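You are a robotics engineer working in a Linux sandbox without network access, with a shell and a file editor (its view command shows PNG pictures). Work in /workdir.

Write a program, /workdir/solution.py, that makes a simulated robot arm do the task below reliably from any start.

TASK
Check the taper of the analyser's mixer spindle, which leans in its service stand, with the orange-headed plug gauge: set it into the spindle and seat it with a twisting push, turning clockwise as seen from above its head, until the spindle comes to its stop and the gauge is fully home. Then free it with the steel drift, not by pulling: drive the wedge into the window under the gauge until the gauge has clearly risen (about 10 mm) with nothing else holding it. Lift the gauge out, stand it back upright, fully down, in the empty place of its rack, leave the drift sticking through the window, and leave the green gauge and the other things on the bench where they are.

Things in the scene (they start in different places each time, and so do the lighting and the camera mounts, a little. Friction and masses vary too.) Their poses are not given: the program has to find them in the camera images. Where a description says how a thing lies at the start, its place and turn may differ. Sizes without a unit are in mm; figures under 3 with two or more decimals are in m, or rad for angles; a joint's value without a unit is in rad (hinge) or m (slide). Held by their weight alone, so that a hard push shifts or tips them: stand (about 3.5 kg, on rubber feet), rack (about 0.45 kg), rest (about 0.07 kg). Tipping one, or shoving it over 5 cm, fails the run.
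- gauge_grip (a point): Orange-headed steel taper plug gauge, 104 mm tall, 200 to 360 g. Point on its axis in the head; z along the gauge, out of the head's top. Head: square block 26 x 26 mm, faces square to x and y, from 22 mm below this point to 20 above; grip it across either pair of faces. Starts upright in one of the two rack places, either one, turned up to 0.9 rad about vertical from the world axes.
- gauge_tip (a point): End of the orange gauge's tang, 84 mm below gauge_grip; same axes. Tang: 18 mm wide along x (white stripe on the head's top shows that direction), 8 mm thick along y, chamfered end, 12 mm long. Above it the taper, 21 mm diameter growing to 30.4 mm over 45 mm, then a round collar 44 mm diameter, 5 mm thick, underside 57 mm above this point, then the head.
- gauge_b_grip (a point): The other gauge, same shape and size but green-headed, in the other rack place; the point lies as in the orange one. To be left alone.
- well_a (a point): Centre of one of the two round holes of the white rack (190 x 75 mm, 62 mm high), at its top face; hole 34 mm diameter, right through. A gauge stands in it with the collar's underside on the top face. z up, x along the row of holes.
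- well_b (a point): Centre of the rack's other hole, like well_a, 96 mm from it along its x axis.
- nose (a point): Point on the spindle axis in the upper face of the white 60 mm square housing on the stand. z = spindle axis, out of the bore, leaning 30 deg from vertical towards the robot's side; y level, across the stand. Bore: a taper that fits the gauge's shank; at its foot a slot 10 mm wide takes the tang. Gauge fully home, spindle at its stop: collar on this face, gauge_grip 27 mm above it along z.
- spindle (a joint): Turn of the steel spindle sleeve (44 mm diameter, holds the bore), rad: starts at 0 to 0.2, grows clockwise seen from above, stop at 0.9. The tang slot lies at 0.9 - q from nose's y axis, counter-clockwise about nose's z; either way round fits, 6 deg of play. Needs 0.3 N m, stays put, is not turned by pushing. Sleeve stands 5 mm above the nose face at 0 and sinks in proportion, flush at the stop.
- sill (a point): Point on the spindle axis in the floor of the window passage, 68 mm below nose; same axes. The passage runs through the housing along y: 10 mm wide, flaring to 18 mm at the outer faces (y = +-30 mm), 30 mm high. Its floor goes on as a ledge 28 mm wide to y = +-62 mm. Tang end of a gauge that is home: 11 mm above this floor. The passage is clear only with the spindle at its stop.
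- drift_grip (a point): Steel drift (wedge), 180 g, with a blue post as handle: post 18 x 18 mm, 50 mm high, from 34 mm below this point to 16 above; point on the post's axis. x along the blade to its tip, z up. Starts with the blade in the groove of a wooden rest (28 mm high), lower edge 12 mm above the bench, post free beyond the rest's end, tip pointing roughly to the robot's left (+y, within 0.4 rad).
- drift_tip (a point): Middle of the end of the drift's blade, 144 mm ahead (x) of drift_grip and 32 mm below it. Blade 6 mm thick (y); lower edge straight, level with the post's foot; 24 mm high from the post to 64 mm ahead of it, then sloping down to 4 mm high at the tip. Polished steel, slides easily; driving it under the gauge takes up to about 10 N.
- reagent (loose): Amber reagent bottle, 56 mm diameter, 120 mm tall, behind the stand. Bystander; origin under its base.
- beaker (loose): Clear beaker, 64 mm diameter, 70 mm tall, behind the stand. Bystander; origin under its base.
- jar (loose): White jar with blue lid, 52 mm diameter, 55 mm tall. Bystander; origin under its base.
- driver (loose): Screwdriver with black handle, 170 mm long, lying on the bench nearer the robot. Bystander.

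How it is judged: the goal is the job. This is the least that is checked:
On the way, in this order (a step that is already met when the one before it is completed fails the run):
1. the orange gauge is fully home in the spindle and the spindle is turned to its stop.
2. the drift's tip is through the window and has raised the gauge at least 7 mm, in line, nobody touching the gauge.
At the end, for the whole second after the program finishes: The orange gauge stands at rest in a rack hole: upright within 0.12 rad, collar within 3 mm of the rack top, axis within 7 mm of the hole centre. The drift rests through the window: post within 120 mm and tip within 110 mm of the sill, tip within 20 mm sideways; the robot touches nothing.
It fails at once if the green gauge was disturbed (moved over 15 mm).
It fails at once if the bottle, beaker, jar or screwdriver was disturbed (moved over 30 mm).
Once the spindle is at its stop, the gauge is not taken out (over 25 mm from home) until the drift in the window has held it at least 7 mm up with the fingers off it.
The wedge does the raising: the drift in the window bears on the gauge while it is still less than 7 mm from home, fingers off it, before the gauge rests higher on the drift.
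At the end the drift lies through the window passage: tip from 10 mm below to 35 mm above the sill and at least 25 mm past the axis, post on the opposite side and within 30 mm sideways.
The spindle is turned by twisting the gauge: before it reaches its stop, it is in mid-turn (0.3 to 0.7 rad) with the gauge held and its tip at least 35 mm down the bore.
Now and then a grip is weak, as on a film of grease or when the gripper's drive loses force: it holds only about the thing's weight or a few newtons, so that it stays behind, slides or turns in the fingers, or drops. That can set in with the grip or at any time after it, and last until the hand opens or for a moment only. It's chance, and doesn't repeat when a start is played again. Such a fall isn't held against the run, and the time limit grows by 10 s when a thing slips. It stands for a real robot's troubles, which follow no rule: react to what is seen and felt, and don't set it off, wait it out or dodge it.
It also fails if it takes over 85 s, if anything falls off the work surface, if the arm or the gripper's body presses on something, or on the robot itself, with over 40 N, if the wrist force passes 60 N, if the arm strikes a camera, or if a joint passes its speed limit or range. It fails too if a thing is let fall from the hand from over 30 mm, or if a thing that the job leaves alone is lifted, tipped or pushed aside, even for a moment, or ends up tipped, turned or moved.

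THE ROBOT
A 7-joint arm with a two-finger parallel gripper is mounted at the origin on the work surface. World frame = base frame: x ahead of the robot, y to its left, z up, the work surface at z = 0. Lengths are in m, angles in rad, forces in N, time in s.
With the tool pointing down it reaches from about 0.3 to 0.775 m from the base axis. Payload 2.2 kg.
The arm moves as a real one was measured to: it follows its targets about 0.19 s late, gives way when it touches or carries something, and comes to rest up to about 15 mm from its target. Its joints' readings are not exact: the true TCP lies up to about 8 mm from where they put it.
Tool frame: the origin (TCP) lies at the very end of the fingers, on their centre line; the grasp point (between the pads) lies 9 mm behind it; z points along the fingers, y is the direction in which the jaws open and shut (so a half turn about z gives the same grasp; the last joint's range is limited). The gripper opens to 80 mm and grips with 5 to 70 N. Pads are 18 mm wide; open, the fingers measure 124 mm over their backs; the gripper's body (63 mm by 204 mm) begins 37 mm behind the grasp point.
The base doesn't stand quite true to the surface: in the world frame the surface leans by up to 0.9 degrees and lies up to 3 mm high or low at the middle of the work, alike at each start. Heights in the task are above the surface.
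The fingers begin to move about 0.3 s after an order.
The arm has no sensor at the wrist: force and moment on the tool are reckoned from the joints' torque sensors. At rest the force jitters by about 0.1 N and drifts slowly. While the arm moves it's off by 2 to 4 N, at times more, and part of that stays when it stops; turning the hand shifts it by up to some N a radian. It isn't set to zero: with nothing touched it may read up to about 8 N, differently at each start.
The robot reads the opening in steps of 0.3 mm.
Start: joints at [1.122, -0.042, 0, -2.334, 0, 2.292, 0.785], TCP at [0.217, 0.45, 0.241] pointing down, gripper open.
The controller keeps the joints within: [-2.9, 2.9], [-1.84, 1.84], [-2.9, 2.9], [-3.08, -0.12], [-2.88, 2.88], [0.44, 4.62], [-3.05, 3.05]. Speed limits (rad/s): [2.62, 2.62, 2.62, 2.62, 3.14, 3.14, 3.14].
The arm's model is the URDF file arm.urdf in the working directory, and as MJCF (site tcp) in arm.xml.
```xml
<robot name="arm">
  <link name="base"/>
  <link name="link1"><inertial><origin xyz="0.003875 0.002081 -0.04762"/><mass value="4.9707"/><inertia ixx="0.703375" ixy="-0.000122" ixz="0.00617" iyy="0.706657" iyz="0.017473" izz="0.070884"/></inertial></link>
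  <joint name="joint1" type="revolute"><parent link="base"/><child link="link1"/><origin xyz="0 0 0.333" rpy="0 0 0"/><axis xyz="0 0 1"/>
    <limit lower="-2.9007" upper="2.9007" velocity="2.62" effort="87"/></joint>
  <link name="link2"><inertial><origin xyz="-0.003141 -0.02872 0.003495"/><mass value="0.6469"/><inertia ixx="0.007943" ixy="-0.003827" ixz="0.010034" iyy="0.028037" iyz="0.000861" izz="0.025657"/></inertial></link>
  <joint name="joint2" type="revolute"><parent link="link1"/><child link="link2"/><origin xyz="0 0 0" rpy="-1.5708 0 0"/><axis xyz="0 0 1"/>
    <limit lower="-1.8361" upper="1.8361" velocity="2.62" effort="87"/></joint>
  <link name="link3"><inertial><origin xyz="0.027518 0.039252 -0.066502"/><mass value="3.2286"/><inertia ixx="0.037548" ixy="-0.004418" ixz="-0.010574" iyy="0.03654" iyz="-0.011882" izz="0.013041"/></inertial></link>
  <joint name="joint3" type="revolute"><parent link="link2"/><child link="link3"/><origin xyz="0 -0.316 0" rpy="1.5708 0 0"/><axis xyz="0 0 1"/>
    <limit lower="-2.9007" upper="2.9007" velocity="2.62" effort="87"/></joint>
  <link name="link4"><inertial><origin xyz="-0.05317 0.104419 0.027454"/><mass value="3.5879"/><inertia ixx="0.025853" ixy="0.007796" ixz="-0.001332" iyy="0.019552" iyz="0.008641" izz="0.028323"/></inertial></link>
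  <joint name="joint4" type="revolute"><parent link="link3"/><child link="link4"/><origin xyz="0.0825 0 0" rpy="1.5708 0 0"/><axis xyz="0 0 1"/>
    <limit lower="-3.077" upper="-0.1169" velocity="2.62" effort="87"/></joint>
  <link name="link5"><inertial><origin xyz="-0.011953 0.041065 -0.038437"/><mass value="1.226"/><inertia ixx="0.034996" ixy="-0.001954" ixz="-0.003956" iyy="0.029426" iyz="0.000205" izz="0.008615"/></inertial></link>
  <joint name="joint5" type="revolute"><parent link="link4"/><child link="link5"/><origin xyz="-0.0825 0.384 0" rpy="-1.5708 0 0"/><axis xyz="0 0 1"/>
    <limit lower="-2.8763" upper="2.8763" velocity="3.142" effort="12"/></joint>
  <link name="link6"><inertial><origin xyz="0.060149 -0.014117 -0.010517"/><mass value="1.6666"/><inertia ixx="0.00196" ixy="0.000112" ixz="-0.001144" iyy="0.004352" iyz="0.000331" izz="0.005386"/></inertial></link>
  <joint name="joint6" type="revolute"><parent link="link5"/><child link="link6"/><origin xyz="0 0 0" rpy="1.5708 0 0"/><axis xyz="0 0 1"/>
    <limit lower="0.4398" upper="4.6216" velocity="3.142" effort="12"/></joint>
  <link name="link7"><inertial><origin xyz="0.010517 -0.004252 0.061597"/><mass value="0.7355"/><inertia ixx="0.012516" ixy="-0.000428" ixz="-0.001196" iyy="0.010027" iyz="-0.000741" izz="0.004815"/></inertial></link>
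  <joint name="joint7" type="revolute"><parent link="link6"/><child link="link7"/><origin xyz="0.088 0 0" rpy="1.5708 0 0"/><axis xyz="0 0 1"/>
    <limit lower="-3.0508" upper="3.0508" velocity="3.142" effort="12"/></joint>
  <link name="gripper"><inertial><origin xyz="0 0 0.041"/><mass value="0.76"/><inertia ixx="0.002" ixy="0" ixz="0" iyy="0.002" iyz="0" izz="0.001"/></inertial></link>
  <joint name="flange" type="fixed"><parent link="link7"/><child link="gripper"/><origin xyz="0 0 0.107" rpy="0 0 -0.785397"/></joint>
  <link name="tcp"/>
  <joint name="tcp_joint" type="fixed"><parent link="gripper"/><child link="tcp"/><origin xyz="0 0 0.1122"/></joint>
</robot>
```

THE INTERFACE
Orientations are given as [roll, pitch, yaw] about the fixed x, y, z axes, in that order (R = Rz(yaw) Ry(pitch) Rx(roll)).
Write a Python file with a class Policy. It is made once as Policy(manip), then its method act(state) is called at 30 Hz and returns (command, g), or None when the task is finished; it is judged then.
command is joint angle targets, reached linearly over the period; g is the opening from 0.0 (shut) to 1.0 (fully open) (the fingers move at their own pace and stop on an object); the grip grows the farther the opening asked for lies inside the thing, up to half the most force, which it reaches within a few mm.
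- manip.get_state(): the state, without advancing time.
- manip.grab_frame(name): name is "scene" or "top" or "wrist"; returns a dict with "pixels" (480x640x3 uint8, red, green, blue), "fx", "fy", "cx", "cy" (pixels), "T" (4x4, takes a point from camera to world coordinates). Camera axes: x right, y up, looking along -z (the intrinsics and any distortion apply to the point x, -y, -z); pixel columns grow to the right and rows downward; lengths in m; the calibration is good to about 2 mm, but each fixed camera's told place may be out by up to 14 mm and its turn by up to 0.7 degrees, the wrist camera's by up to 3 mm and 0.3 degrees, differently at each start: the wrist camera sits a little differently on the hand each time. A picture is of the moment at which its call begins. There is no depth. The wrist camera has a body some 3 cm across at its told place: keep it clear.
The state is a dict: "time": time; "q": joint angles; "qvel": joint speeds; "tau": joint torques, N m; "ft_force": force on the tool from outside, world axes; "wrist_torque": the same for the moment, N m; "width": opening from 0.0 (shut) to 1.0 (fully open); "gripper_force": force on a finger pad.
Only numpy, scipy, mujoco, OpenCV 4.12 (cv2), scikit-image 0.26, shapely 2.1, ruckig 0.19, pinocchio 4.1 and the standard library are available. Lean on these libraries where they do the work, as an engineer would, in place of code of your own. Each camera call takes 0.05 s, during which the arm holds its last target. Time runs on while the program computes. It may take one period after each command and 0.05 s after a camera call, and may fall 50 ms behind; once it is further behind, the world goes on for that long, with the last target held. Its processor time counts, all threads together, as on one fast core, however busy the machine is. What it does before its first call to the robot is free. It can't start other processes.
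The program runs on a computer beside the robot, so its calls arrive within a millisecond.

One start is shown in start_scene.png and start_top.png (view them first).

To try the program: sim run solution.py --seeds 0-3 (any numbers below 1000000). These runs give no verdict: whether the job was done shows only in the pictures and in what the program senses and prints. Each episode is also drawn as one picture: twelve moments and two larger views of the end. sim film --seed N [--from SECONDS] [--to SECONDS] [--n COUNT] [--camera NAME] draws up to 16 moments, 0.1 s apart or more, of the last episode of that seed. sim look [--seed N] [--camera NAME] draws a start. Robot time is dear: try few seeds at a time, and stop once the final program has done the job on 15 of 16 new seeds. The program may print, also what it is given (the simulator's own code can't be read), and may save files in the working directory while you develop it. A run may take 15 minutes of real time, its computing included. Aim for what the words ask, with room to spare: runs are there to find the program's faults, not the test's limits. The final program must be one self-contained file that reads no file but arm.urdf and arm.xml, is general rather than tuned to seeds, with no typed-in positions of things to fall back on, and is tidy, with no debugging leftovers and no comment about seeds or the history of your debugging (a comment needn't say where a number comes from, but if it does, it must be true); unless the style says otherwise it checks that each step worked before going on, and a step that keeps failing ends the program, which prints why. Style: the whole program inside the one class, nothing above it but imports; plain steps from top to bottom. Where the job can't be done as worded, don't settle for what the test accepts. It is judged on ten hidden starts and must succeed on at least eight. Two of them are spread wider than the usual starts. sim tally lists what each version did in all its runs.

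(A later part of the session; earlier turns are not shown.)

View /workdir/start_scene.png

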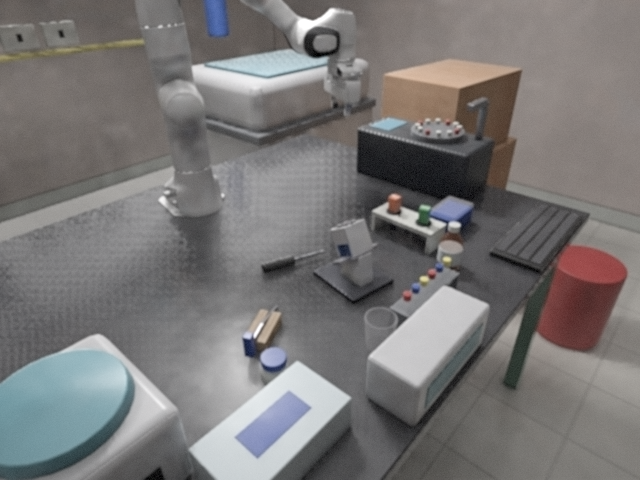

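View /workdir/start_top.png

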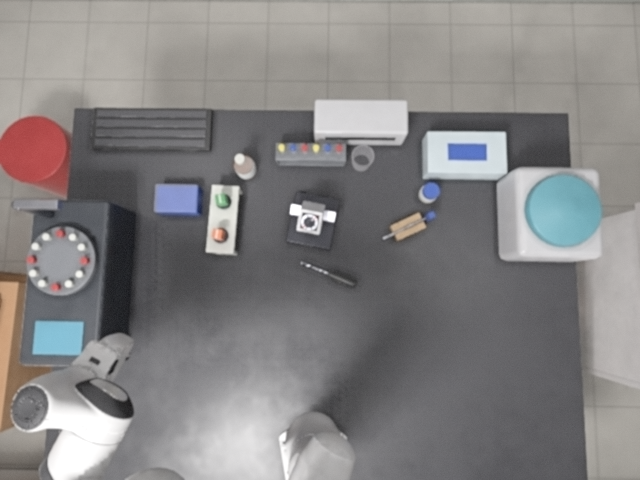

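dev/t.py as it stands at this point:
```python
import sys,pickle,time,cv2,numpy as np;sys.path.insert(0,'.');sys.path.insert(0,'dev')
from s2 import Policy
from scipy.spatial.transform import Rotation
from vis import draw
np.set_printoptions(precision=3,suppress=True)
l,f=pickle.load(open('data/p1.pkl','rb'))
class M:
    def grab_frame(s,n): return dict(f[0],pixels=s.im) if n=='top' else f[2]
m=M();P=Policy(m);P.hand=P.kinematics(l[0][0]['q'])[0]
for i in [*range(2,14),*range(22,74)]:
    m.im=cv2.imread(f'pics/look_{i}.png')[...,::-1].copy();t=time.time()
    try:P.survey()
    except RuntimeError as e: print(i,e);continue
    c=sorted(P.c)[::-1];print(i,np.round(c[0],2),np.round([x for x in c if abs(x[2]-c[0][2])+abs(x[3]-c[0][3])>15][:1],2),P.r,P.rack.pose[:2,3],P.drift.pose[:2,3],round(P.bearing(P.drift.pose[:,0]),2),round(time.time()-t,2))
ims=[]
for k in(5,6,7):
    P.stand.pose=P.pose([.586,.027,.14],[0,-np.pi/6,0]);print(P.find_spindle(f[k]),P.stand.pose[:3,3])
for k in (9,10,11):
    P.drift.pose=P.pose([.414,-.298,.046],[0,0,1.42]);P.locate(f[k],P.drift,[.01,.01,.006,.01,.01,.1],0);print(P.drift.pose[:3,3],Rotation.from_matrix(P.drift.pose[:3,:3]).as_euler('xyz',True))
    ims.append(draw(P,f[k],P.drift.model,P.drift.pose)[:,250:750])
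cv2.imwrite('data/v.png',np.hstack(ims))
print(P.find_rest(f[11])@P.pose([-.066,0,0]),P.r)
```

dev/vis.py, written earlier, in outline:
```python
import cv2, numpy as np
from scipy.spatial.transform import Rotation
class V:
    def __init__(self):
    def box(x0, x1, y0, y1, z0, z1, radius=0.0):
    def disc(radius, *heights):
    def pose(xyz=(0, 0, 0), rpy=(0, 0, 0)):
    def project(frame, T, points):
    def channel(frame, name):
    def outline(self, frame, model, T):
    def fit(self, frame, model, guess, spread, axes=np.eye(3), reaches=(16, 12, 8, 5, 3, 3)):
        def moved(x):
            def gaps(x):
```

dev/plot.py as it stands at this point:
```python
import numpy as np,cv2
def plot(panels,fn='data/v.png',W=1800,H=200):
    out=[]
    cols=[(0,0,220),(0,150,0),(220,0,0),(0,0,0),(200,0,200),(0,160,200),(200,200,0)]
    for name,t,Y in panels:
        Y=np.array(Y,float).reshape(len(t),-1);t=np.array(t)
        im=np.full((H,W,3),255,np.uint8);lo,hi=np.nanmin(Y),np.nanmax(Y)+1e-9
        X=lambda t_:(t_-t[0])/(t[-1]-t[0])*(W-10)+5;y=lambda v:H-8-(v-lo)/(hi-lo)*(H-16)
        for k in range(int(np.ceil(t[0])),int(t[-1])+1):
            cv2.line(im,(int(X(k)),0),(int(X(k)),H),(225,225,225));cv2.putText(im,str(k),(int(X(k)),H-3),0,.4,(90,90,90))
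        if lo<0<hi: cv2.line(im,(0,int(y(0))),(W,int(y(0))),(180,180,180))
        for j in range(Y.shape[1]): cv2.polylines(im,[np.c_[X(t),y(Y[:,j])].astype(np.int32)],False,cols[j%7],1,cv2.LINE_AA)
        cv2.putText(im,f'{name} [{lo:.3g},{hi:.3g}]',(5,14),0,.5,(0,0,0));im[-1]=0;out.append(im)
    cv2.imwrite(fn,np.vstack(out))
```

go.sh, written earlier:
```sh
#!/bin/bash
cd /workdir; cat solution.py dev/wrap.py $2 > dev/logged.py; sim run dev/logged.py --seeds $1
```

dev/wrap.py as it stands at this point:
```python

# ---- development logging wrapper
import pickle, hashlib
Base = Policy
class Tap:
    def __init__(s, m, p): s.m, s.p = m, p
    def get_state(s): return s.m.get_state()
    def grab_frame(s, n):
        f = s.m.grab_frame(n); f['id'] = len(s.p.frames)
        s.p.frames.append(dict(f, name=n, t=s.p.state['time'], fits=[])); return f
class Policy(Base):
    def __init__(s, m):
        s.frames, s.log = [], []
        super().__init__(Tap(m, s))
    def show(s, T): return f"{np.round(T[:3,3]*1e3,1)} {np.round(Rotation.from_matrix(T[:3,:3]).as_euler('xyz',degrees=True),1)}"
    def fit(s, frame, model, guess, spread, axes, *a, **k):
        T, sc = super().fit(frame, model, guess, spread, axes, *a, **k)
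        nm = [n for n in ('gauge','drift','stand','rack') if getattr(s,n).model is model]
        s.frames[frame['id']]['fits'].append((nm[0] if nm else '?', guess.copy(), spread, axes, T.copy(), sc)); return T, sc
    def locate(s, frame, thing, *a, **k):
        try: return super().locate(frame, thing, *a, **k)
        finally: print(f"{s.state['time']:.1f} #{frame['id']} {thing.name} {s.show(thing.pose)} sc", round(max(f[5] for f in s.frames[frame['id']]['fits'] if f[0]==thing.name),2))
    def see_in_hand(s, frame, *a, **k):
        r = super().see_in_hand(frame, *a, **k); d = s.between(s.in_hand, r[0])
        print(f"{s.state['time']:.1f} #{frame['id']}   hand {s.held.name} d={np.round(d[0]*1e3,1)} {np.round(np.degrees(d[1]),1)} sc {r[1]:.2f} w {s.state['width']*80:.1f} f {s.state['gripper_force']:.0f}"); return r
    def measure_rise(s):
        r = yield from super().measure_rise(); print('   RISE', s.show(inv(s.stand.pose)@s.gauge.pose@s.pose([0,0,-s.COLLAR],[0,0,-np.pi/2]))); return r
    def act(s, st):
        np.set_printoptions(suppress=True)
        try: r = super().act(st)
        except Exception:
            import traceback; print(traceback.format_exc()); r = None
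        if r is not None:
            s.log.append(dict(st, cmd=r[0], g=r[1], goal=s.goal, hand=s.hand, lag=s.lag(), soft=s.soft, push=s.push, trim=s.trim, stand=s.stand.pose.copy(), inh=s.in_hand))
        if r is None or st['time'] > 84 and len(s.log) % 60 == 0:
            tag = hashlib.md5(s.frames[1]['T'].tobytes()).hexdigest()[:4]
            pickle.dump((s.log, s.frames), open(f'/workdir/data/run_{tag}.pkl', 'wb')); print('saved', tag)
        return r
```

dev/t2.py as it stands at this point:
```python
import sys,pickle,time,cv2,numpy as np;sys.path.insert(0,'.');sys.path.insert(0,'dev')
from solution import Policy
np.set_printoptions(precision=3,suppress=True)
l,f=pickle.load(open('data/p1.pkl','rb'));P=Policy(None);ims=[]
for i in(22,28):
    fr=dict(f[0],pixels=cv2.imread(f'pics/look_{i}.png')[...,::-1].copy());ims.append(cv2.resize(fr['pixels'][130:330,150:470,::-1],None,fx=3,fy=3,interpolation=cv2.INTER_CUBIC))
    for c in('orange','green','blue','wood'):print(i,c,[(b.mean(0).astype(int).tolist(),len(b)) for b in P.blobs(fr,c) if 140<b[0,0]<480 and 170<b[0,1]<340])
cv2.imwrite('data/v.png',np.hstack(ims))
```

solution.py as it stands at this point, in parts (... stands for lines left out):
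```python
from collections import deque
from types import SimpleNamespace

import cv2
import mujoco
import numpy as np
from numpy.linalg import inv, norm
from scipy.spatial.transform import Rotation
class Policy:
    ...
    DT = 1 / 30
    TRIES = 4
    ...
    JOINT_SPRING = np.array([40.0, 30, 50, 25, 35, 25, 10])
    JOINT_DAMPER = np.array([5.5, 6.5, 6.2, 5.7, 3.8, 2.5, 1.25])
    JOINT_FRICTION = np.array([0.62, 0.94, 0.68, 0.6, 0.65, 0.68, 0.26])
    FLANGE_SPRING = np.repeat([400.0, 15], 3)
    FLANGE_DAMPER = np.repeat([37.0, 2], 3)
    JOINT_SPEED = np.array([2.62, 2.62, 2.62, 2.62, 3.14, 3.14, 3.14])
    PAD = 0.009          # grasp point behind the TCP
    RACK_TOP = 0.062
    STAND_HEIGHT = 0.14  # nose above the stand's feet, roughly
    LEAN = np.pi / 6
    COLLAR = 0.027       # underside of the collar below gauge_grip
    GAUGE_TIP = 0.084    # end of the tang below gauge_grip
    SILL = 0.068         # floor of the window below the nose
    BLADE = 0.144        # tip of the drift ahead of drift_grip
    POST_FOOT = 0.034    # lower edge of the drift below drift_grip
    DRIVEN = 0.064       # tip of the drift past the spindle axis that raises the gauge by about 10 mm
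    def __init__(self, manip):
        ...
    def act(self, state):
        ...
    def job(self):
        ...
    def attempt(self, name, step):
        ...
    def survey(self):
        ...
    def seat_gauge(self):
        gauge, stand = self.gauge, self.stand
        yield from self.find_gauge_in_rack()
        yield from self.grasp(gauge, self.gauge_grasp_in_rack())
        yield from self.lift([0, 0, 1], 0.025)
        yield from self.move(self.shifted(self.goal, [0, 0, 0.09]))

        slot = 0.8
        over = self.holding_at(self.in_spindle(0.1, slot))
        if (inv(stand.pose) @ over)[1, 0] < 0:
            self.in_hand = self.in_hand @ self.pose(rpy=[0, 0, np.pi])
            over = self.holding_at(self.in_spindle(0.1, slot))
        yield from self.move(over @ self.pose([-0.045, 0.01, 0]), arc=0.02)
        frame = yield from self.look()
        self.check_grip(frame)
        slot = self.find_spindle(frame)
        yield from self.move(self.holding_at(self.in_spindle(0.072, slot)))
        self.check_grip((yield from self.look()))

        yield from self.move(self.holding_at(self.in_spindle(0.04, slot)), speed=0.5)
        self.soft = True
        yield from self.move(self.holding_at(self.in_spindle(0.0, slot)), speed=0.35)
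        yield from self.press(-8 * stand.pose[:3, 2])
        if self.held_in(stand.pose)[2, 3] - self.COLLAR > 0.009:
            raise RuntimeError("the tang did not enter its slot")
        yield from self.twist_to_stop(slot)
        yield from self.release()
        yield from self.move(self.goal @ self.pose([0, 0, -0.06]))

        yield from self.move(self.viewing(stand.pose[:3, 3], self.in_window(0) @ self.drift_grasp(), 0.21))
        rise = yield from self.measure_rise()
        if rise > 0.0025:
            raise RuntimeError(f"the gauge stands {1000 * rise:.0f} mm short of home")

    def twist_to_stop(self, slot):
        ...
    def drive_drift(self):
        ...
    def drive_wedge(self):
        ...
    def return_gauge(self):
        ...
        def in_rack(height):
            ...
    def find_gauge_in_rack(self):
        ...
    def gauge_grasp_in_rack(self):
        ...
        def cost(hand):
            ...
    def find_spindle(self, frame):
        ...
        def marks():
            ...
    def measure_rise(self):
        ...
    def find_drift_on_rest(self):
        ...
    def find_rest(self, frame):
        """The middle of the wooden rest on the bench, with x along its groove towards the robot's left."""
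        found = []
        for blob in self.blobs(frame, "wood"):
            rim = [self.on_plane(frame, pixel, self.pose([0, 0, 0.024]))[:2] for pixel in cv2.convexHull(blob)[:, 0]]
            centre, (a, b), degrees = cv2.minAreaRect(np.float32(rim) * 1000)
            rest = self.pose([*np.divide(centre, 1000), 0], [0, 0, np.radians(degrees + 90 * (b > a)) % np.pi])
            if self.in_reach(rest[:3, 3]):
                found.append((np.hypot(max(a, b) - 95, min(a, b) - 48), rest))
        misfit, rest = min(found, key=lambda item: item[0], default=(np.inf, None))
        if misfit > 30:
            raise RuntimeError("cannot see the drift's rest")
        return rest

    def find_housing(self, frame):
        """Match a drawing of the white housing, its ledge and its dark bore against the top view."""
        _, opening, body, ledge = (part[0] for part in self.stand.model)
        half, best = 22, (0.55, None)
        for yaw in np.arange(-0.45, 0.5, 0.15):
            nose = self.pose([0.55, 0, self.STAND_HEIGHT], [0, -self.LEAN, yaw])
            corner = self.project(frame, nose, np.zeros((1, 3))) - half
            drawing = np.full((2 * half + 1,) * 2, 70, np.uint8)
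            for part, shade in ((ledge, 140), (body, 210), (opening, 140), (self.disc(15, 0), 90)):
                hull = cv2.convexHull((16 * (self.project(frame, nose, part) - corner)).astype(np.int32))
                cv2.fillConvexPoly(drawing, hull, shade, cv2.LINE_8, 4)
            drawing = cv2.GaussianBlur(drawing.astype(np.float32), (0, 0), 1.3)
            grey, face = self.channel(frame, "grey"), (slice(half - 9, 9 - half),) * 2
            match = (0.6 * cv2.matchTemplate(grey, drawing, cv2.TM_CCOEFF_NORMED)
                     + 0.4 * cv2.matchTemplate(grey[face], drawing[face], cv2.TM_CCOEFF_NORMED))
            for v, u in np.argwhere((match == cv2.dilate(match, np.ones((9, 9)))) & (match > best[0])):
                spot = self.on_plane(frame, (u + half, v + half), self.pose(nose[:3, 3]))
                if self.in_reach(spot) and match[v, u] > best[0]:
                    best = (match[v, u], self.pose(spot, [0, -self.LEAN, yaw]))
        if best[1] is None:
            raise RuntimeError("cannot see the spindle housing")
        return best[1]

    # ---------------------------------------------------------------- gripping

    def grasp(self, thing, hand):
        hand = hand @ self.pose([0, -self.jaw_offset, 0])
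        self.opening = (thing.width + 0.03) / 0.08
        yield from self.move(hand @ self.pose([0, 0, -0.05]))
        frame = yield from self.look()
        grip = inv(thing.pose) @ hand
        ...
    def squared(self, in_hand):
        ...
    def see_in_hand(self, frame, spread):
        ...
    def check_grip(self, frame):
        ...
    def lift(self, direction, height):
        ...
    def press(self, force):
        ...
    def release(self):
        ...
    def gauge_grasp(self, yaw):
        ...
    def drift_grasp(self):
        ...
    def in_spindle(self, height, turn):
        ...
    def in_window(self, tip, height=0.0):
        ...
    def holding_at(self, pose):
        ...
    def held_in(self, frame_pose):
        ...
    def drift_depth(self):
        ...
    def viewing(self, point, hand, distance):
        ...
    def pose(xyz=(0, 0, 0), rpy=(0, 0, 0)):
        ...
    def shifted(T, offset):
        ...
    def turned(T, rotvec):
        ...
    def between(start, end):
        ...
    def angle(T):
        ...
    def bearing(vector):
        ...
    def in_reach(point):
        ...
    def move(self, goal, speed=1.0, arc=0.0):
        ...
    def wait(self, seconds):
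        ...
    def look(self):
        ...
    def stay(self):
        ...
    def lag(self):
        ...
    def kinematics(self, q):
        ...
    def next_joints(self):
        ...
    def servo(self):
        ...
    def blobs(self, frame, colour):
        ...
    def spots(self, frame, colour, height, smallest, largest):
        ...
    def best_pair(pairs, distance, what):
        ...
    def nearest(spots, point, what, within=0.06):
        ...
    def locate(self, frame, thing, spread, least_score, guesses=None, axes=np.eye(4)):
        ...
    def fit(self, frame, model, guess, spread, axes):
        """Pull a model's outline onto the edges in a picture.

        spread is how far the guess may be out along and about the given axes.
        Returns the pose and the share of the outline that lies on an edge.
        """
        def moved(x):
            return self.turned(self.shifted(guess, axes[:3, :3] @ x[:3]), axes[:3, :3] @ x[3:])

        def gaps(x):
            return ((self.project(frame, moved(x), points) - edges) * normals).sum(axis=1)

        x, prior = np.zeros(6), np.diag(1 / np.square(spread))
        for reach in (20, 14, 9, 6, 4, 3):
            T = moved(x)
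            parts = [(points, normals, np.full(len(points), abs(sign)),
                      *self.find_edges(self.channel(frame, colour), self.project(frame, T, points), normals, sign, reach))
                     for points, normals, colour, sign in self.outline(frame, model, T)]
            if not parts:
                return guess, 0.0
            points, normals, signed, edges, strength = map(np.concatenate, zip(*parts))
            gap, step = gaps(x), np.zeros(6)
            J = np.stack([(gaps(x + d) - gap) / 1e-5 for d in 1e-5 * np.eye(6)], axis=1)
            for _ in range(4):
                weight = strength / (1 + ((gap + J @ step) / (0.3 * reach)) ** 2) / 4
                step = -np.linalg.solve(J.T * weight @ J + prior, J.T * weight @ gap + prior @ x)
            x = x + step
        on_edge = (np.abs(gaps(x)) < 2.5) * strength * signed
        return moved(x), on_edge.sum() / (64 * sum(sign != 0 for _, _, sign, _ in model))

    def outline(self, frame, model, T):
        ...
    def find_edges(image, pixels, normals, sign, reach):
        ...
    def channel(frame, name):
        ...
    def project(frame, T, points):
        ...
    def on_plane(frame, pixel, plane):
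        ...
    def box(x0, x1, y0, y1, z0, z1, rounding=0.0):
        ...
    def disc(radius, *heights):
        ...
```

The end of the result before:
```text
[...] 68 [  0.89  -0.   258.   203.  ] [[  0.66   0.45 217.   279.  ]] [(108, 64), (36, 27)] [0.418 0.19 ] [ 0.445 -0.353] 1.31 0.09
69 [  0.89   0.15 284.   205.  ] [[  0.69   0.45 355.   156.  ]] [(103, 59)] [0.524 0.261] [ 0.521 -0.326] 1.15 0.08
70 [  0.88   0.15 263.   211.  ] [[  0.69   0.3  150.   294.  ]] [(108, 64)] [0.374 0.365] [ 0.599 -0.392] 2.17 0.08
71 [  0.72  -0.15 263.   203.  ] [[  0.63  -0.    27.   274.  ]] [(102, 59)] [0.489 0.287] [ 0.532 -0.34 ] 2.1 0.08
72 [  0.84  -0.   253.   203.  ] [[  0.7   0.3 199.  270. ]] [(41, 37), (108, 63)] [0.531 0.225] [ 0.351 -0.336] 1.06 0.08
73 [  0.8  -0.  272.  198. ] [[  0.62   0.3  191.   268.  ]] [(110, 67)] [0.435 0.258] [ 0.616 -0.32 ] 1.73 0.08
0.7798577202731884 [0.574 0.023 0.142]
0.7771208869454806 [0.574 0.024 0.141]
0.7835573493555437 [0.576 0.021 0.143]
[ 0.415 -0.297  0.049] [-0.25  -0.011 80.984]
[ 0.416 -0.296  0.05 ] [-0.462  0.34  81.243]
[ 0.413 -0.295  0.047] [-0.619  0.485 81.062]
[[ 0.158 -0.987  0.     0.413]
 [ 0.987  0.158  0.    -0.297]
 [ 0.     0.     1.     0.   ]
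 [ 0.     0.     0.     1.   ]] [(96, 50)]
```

```bash
cd /workdir; python3 - <<'E'
s=open('solution.py').read()
a=s.index("    def find_housing");b=s.index("    # ---------------------------------------------------------------- gripping")
s=s[:a]+'''    def find_housing(self, frame):
        """Match drawings of the housing, with its steel parts dull or glaring, against the top view."""
        _, opening, body, ledge = (part[0] for part in self.stand.model)
        parts = (ledge, body, opening, self.disc(22, 0), self.disc(15, 0))
        dull, glaring = (130, 210, 110, 150, 90), (255, 180, 90, 240, 100)
        grey, half, best = self.channel(frame, "grey"), 22, (0.6, None)
        face = (slice(half - 9, 9 - half),) * 2
        for yaw, shades in product((-0.3, -0.15, 0, 0.15, 0.3), (dull, glaring)):
            nose = self.pose([0.55, 0, self.STAND_HEIGHT], [0, -self.LEAN, yaw])
            corner = self.project(frame, nose, np.zeros((1, 3))) - half
            drawing = np.full((2 * half + 1,) * 2, 70, np.uint8)
            for part, shade in zip(parts, shades):
                hull = cv2.convexHull((16 * (self.project(frame, nose, part) - corner)).astype(np.int32))
                cv2.fillConvexPoly(drawing, hull, shade, cv2.LINE_8, 4)
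            drawing = cv2.GaussianBlur(drawing.astype(np.float32), (0, 0), 1.3)
            match = (0.6 * cv2.matchTemplate(grey, drawing, cv2.TM_CCOEFF_NORMED)
                     + 0.4 * cv2.matchTemplate(grey[face], drawing[face], cv2.TM_CCOEFF_NORMED))
            for v, u in np.argwhere((match == cv2.dilate(match, np.ones((9, 9)))) & (match > best[0])):
                spot = self.on_plane(frame, (u + half, v + half), self.pose(nose[:3, 3]))
                if self.in_reach(spot) and match[v, u] > best[0]:
                    best = (match[v, u], self.pose(spot, [0, -self.LEAN, yaw]))
        if best[1] is None:
            raise RuntimeError("cannot see the spindle housing")
        return best[1]

'''+s[b:]
s=s.replace("from types import","from itertools import product\nfrom types import").replace("max(a, b) - 95, min(a, b) - 48","max(a, b) - 100, min(a, b) - 56").replace("[0, 0, 0.09]))","[0, 0, 0.115]))")
open('solution.py','w').write(s)
t=s.replace("if self.in_reach(spot) and match[v, u] > best[0]:","if self.in_reach(spot): self.c.append((float(match[v,u]),yaw,int(u),int(v)))\n                if self.in_reach(spot) and match[v, u] > best[0]:").replace("(match > best[0]))","(match > 0.45))").replace("grey, half, best =","self.c=[];grey, half, best =").replace('''robot's left."""''','''robot's left."""\n        self.r=[]''')
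open('dev/s2.py','w').write(t)
E
python3 dev/t.py | head -64 | cut -c1-70 | sort -k3 | sed -n '1,6p'; python3 dev/t.py | head -64 | cut -c1-70 | sort -t'[' -k4 | tail -4; dev/go.sh 2
```

```text
9 [  0.8    0.15 256.   210.  ] [[  0.65  -0.3   58.   345.  ]] [] [0.
73 [  0.8   0.  272.  197. ] [[  0.61   0.3  191.   271.  ]] [] [0.435
64 [  0.81  -0.15 263.   194.  ] [[  0.63   0.3   34.   264.  ]] [] [0
66 [  0.82   0.   279.   201.  ] [[  0.63   0.3   38.   275.  ]] [] [0
65 [  0.82   0.15 271.   205.  ] [[  0.64  -0.3  330.   160.  ]] [] [0
2 [  0.82   0.3  261.   209.  ] [[  0.6   0.3  32.  280. ]] [] [0.446 
70 [  0.89   0.15 263.   211.  ] [[  0.69   0.3  150.   295.  ]] [] [0
37 [  0.93  -0.15 267.   204.  ] [[  0.69   0.3  220.   238.  ]] [] [0
58 [  0.9    0.15 274.   210.  ] [[  0.71   0.3  217.   218.  ]] [] [0
31 [  0.87   0.15 285.   208.  ] [[  0.72   0.3  209.   260.  ]] [] [0
seed 2: ran (6.39 s, 0.06 s of it while the program computed)
  peaks (forces smoothed over 0.04 s; joint_speed as a share of its limit): {'wrist_N': 5.46, 'joint_speed': 0.55}
  printed:
    1.7 #2 gauge [579.7 202.9  85.9] [  0.1  -0.3 -40.3] sc 0.94
    2.9 #3 gauge [576.7 204.7  87.8] [ -0.   -0.6 -40.6] sc 0.85
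    4.4 #4   hand gauge d=[ 0.   0.4 -0.4] [-0.  0.  0.] sc 0.23 w 25.5 f 35
    5.0 #5   hand gauge d=[ 0.8  0.  -0.4] [-0.1 -0.9 -0. ] sc 0.22 w 25.5 f 35
    Stopped: the gauge slipped in the fingers
    saved 4d9c
seed 2 drawn, picture: /workdir/pics/film_4_2.png
1 run
```

```bash
cd /workdir; cat > dev/show.py <<'E'
import sys,pickle,cv2,numpy as np;sys.path.insert(0,'.');sys.path.insert(0,'dev')
from solution import Policy
from vis import draw
P=Policy(None);ims=[]
for arg in sys.argv[1:]:
    tag,_,ids=arg.partition(':');log,fr=pickle.load(open(f'data/run_{tag}.pkl','rb'))
    ids=[int(i) for i in ids.split(',')] if ids else range(2,len(fr))
    for i in ids:
        f=fr[i];im=f['pixels'][...,::-1].copy();best={}
        for nm,g,sp,ax,T,sc in f['fits']:
            if sc>=best.get(nm,(0,-1))[1]:best[nm]=(T,sc)
        for nm,(T,sc) in best.items():
            if nm!='?':draw(P,f,getattr(P,nm).model,T,im,1)
        cv2.putText(im,f"{tag} #{i} t={f['t']:.1f} "+' '.join(f'{n} {b[1]:.2f}' for n,b in best.items()),(5,18),0,.55,(0,255,255),2);ims.append(im)
W=min(len(ims),3 if len(ims)<=9 else 4)
while len(ims)%W:ims.append(ims[0]*0)
im=np.vstack([np.hstack(ims[i:i+W]) for i in range(0,len(ims),W)])
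if W==4:im=cv2.resize(im,None,fx=.78,fy=.78,interpolation=cv2.INTER_AREA)
cv2.imwrite('data/v.png',im)
E
python3 dev/show.py 4d9c
```

View /workdir/data/v.png

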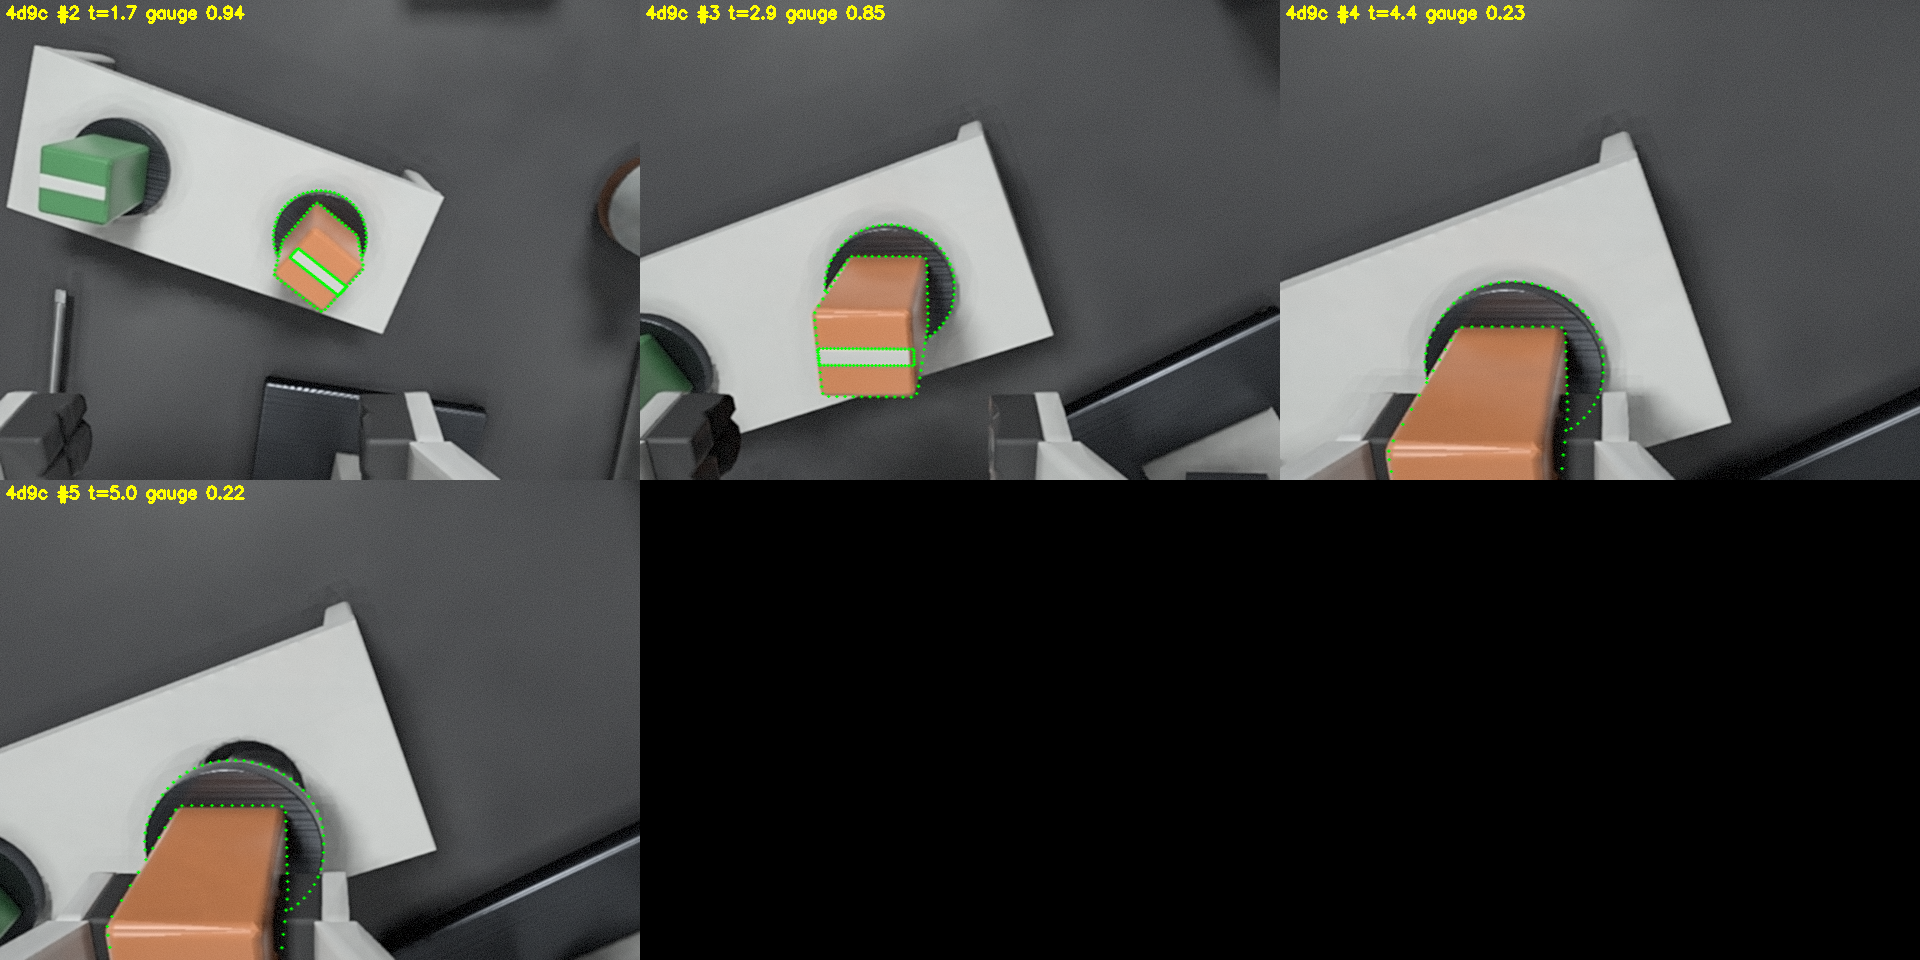

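```bash
cd /workdir; python3 - <<'E'
s=open('solution.py').read()
s=s.replace("on_edge.sum() / (64 * sum(sign != 0 for _, _, sign, _ in model))","on_edge.sum() / max(signed.sum(), 40)")
open('solution.py','w').write(s)
E
cat > dev/pl.py <<'E'
import sys,pickle,numpy as np;sys.path.insert(0,'dev');from plot import plot
from scipy.spatial.transform import Rotation as Ro
log,fr=pickle.load(open(f'data/run_{sys.argv[1]}.pkl','rb'))
if len(sys.argv)>2: log=[x for x in log if float(sys.argv[2])<x['time']<float(sys.argv[3])]
g=lambda k:np.array([x[k] for x in log]);t=g('time');R=log[-1]['stand'][:3,:3]
rot=np.array([Ro.from_matrix(log[max(i-3,0)]['goal'][:3,:3]@x['hand'][:3,:3].T).as_rotvec() for i,x in enumerate(log)])
H=np.linalg.inv(log[-1]['stand'])@g('hand')
plot([('lag mm (nose axes)',t,g('lag')@R*1e3),('rot lag deg',t,np.degrees(rot@R)),('F',t,g('ft_force')@R),('M',t,g('wrist_torque')@R),('push, soft',t,np.c_[g('push')@R,g('soft')*2]),('width,gf',t,np.c_[g('width')*80,g('gripper_force')]),('hand pos',t,H[:,:3,3]*1e3),('q',t,g('q'))])
E
dev/go.sh 2; python3 dev/show.py 4d9c; cp data/v.png data/w.png; python3 dev/pl.py 4d9c
```

View /workdir/data/w.png

View /workdir/data/v.png

```text
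seed 2: ran (6.33 s)
  peaks (forces smoothed over 0.04 s; joint_speed as a share of its limit): {'wrist_N': 4.82, 'joint_speed': 0.55}
  printed:
    1.7 #2 gauge [579.7 202.9  85.9] [  0.1  -0.3 -40.3] sc 0.94
    2.8 #3 gauge [576.7 204.7  87.8] [ -0.   -0.6 -40.6] sc 0.85
    4.4 #4   hand gauge d=[-0.   0.4 -0.3] [0. 0. 0.] sc 0.75 w 25.5 f 32
    5.0 #5   hand gauge d=[0.8 0.  4.8] [-0.1 -1.   0. ] sc 0.79 w 25.5 f 35
    Stopped: the gauge slipped in the fingers
    saved 4d9c
seed 2 drawn, picture: /workdir/pics/film_5_2.png
1 run
```

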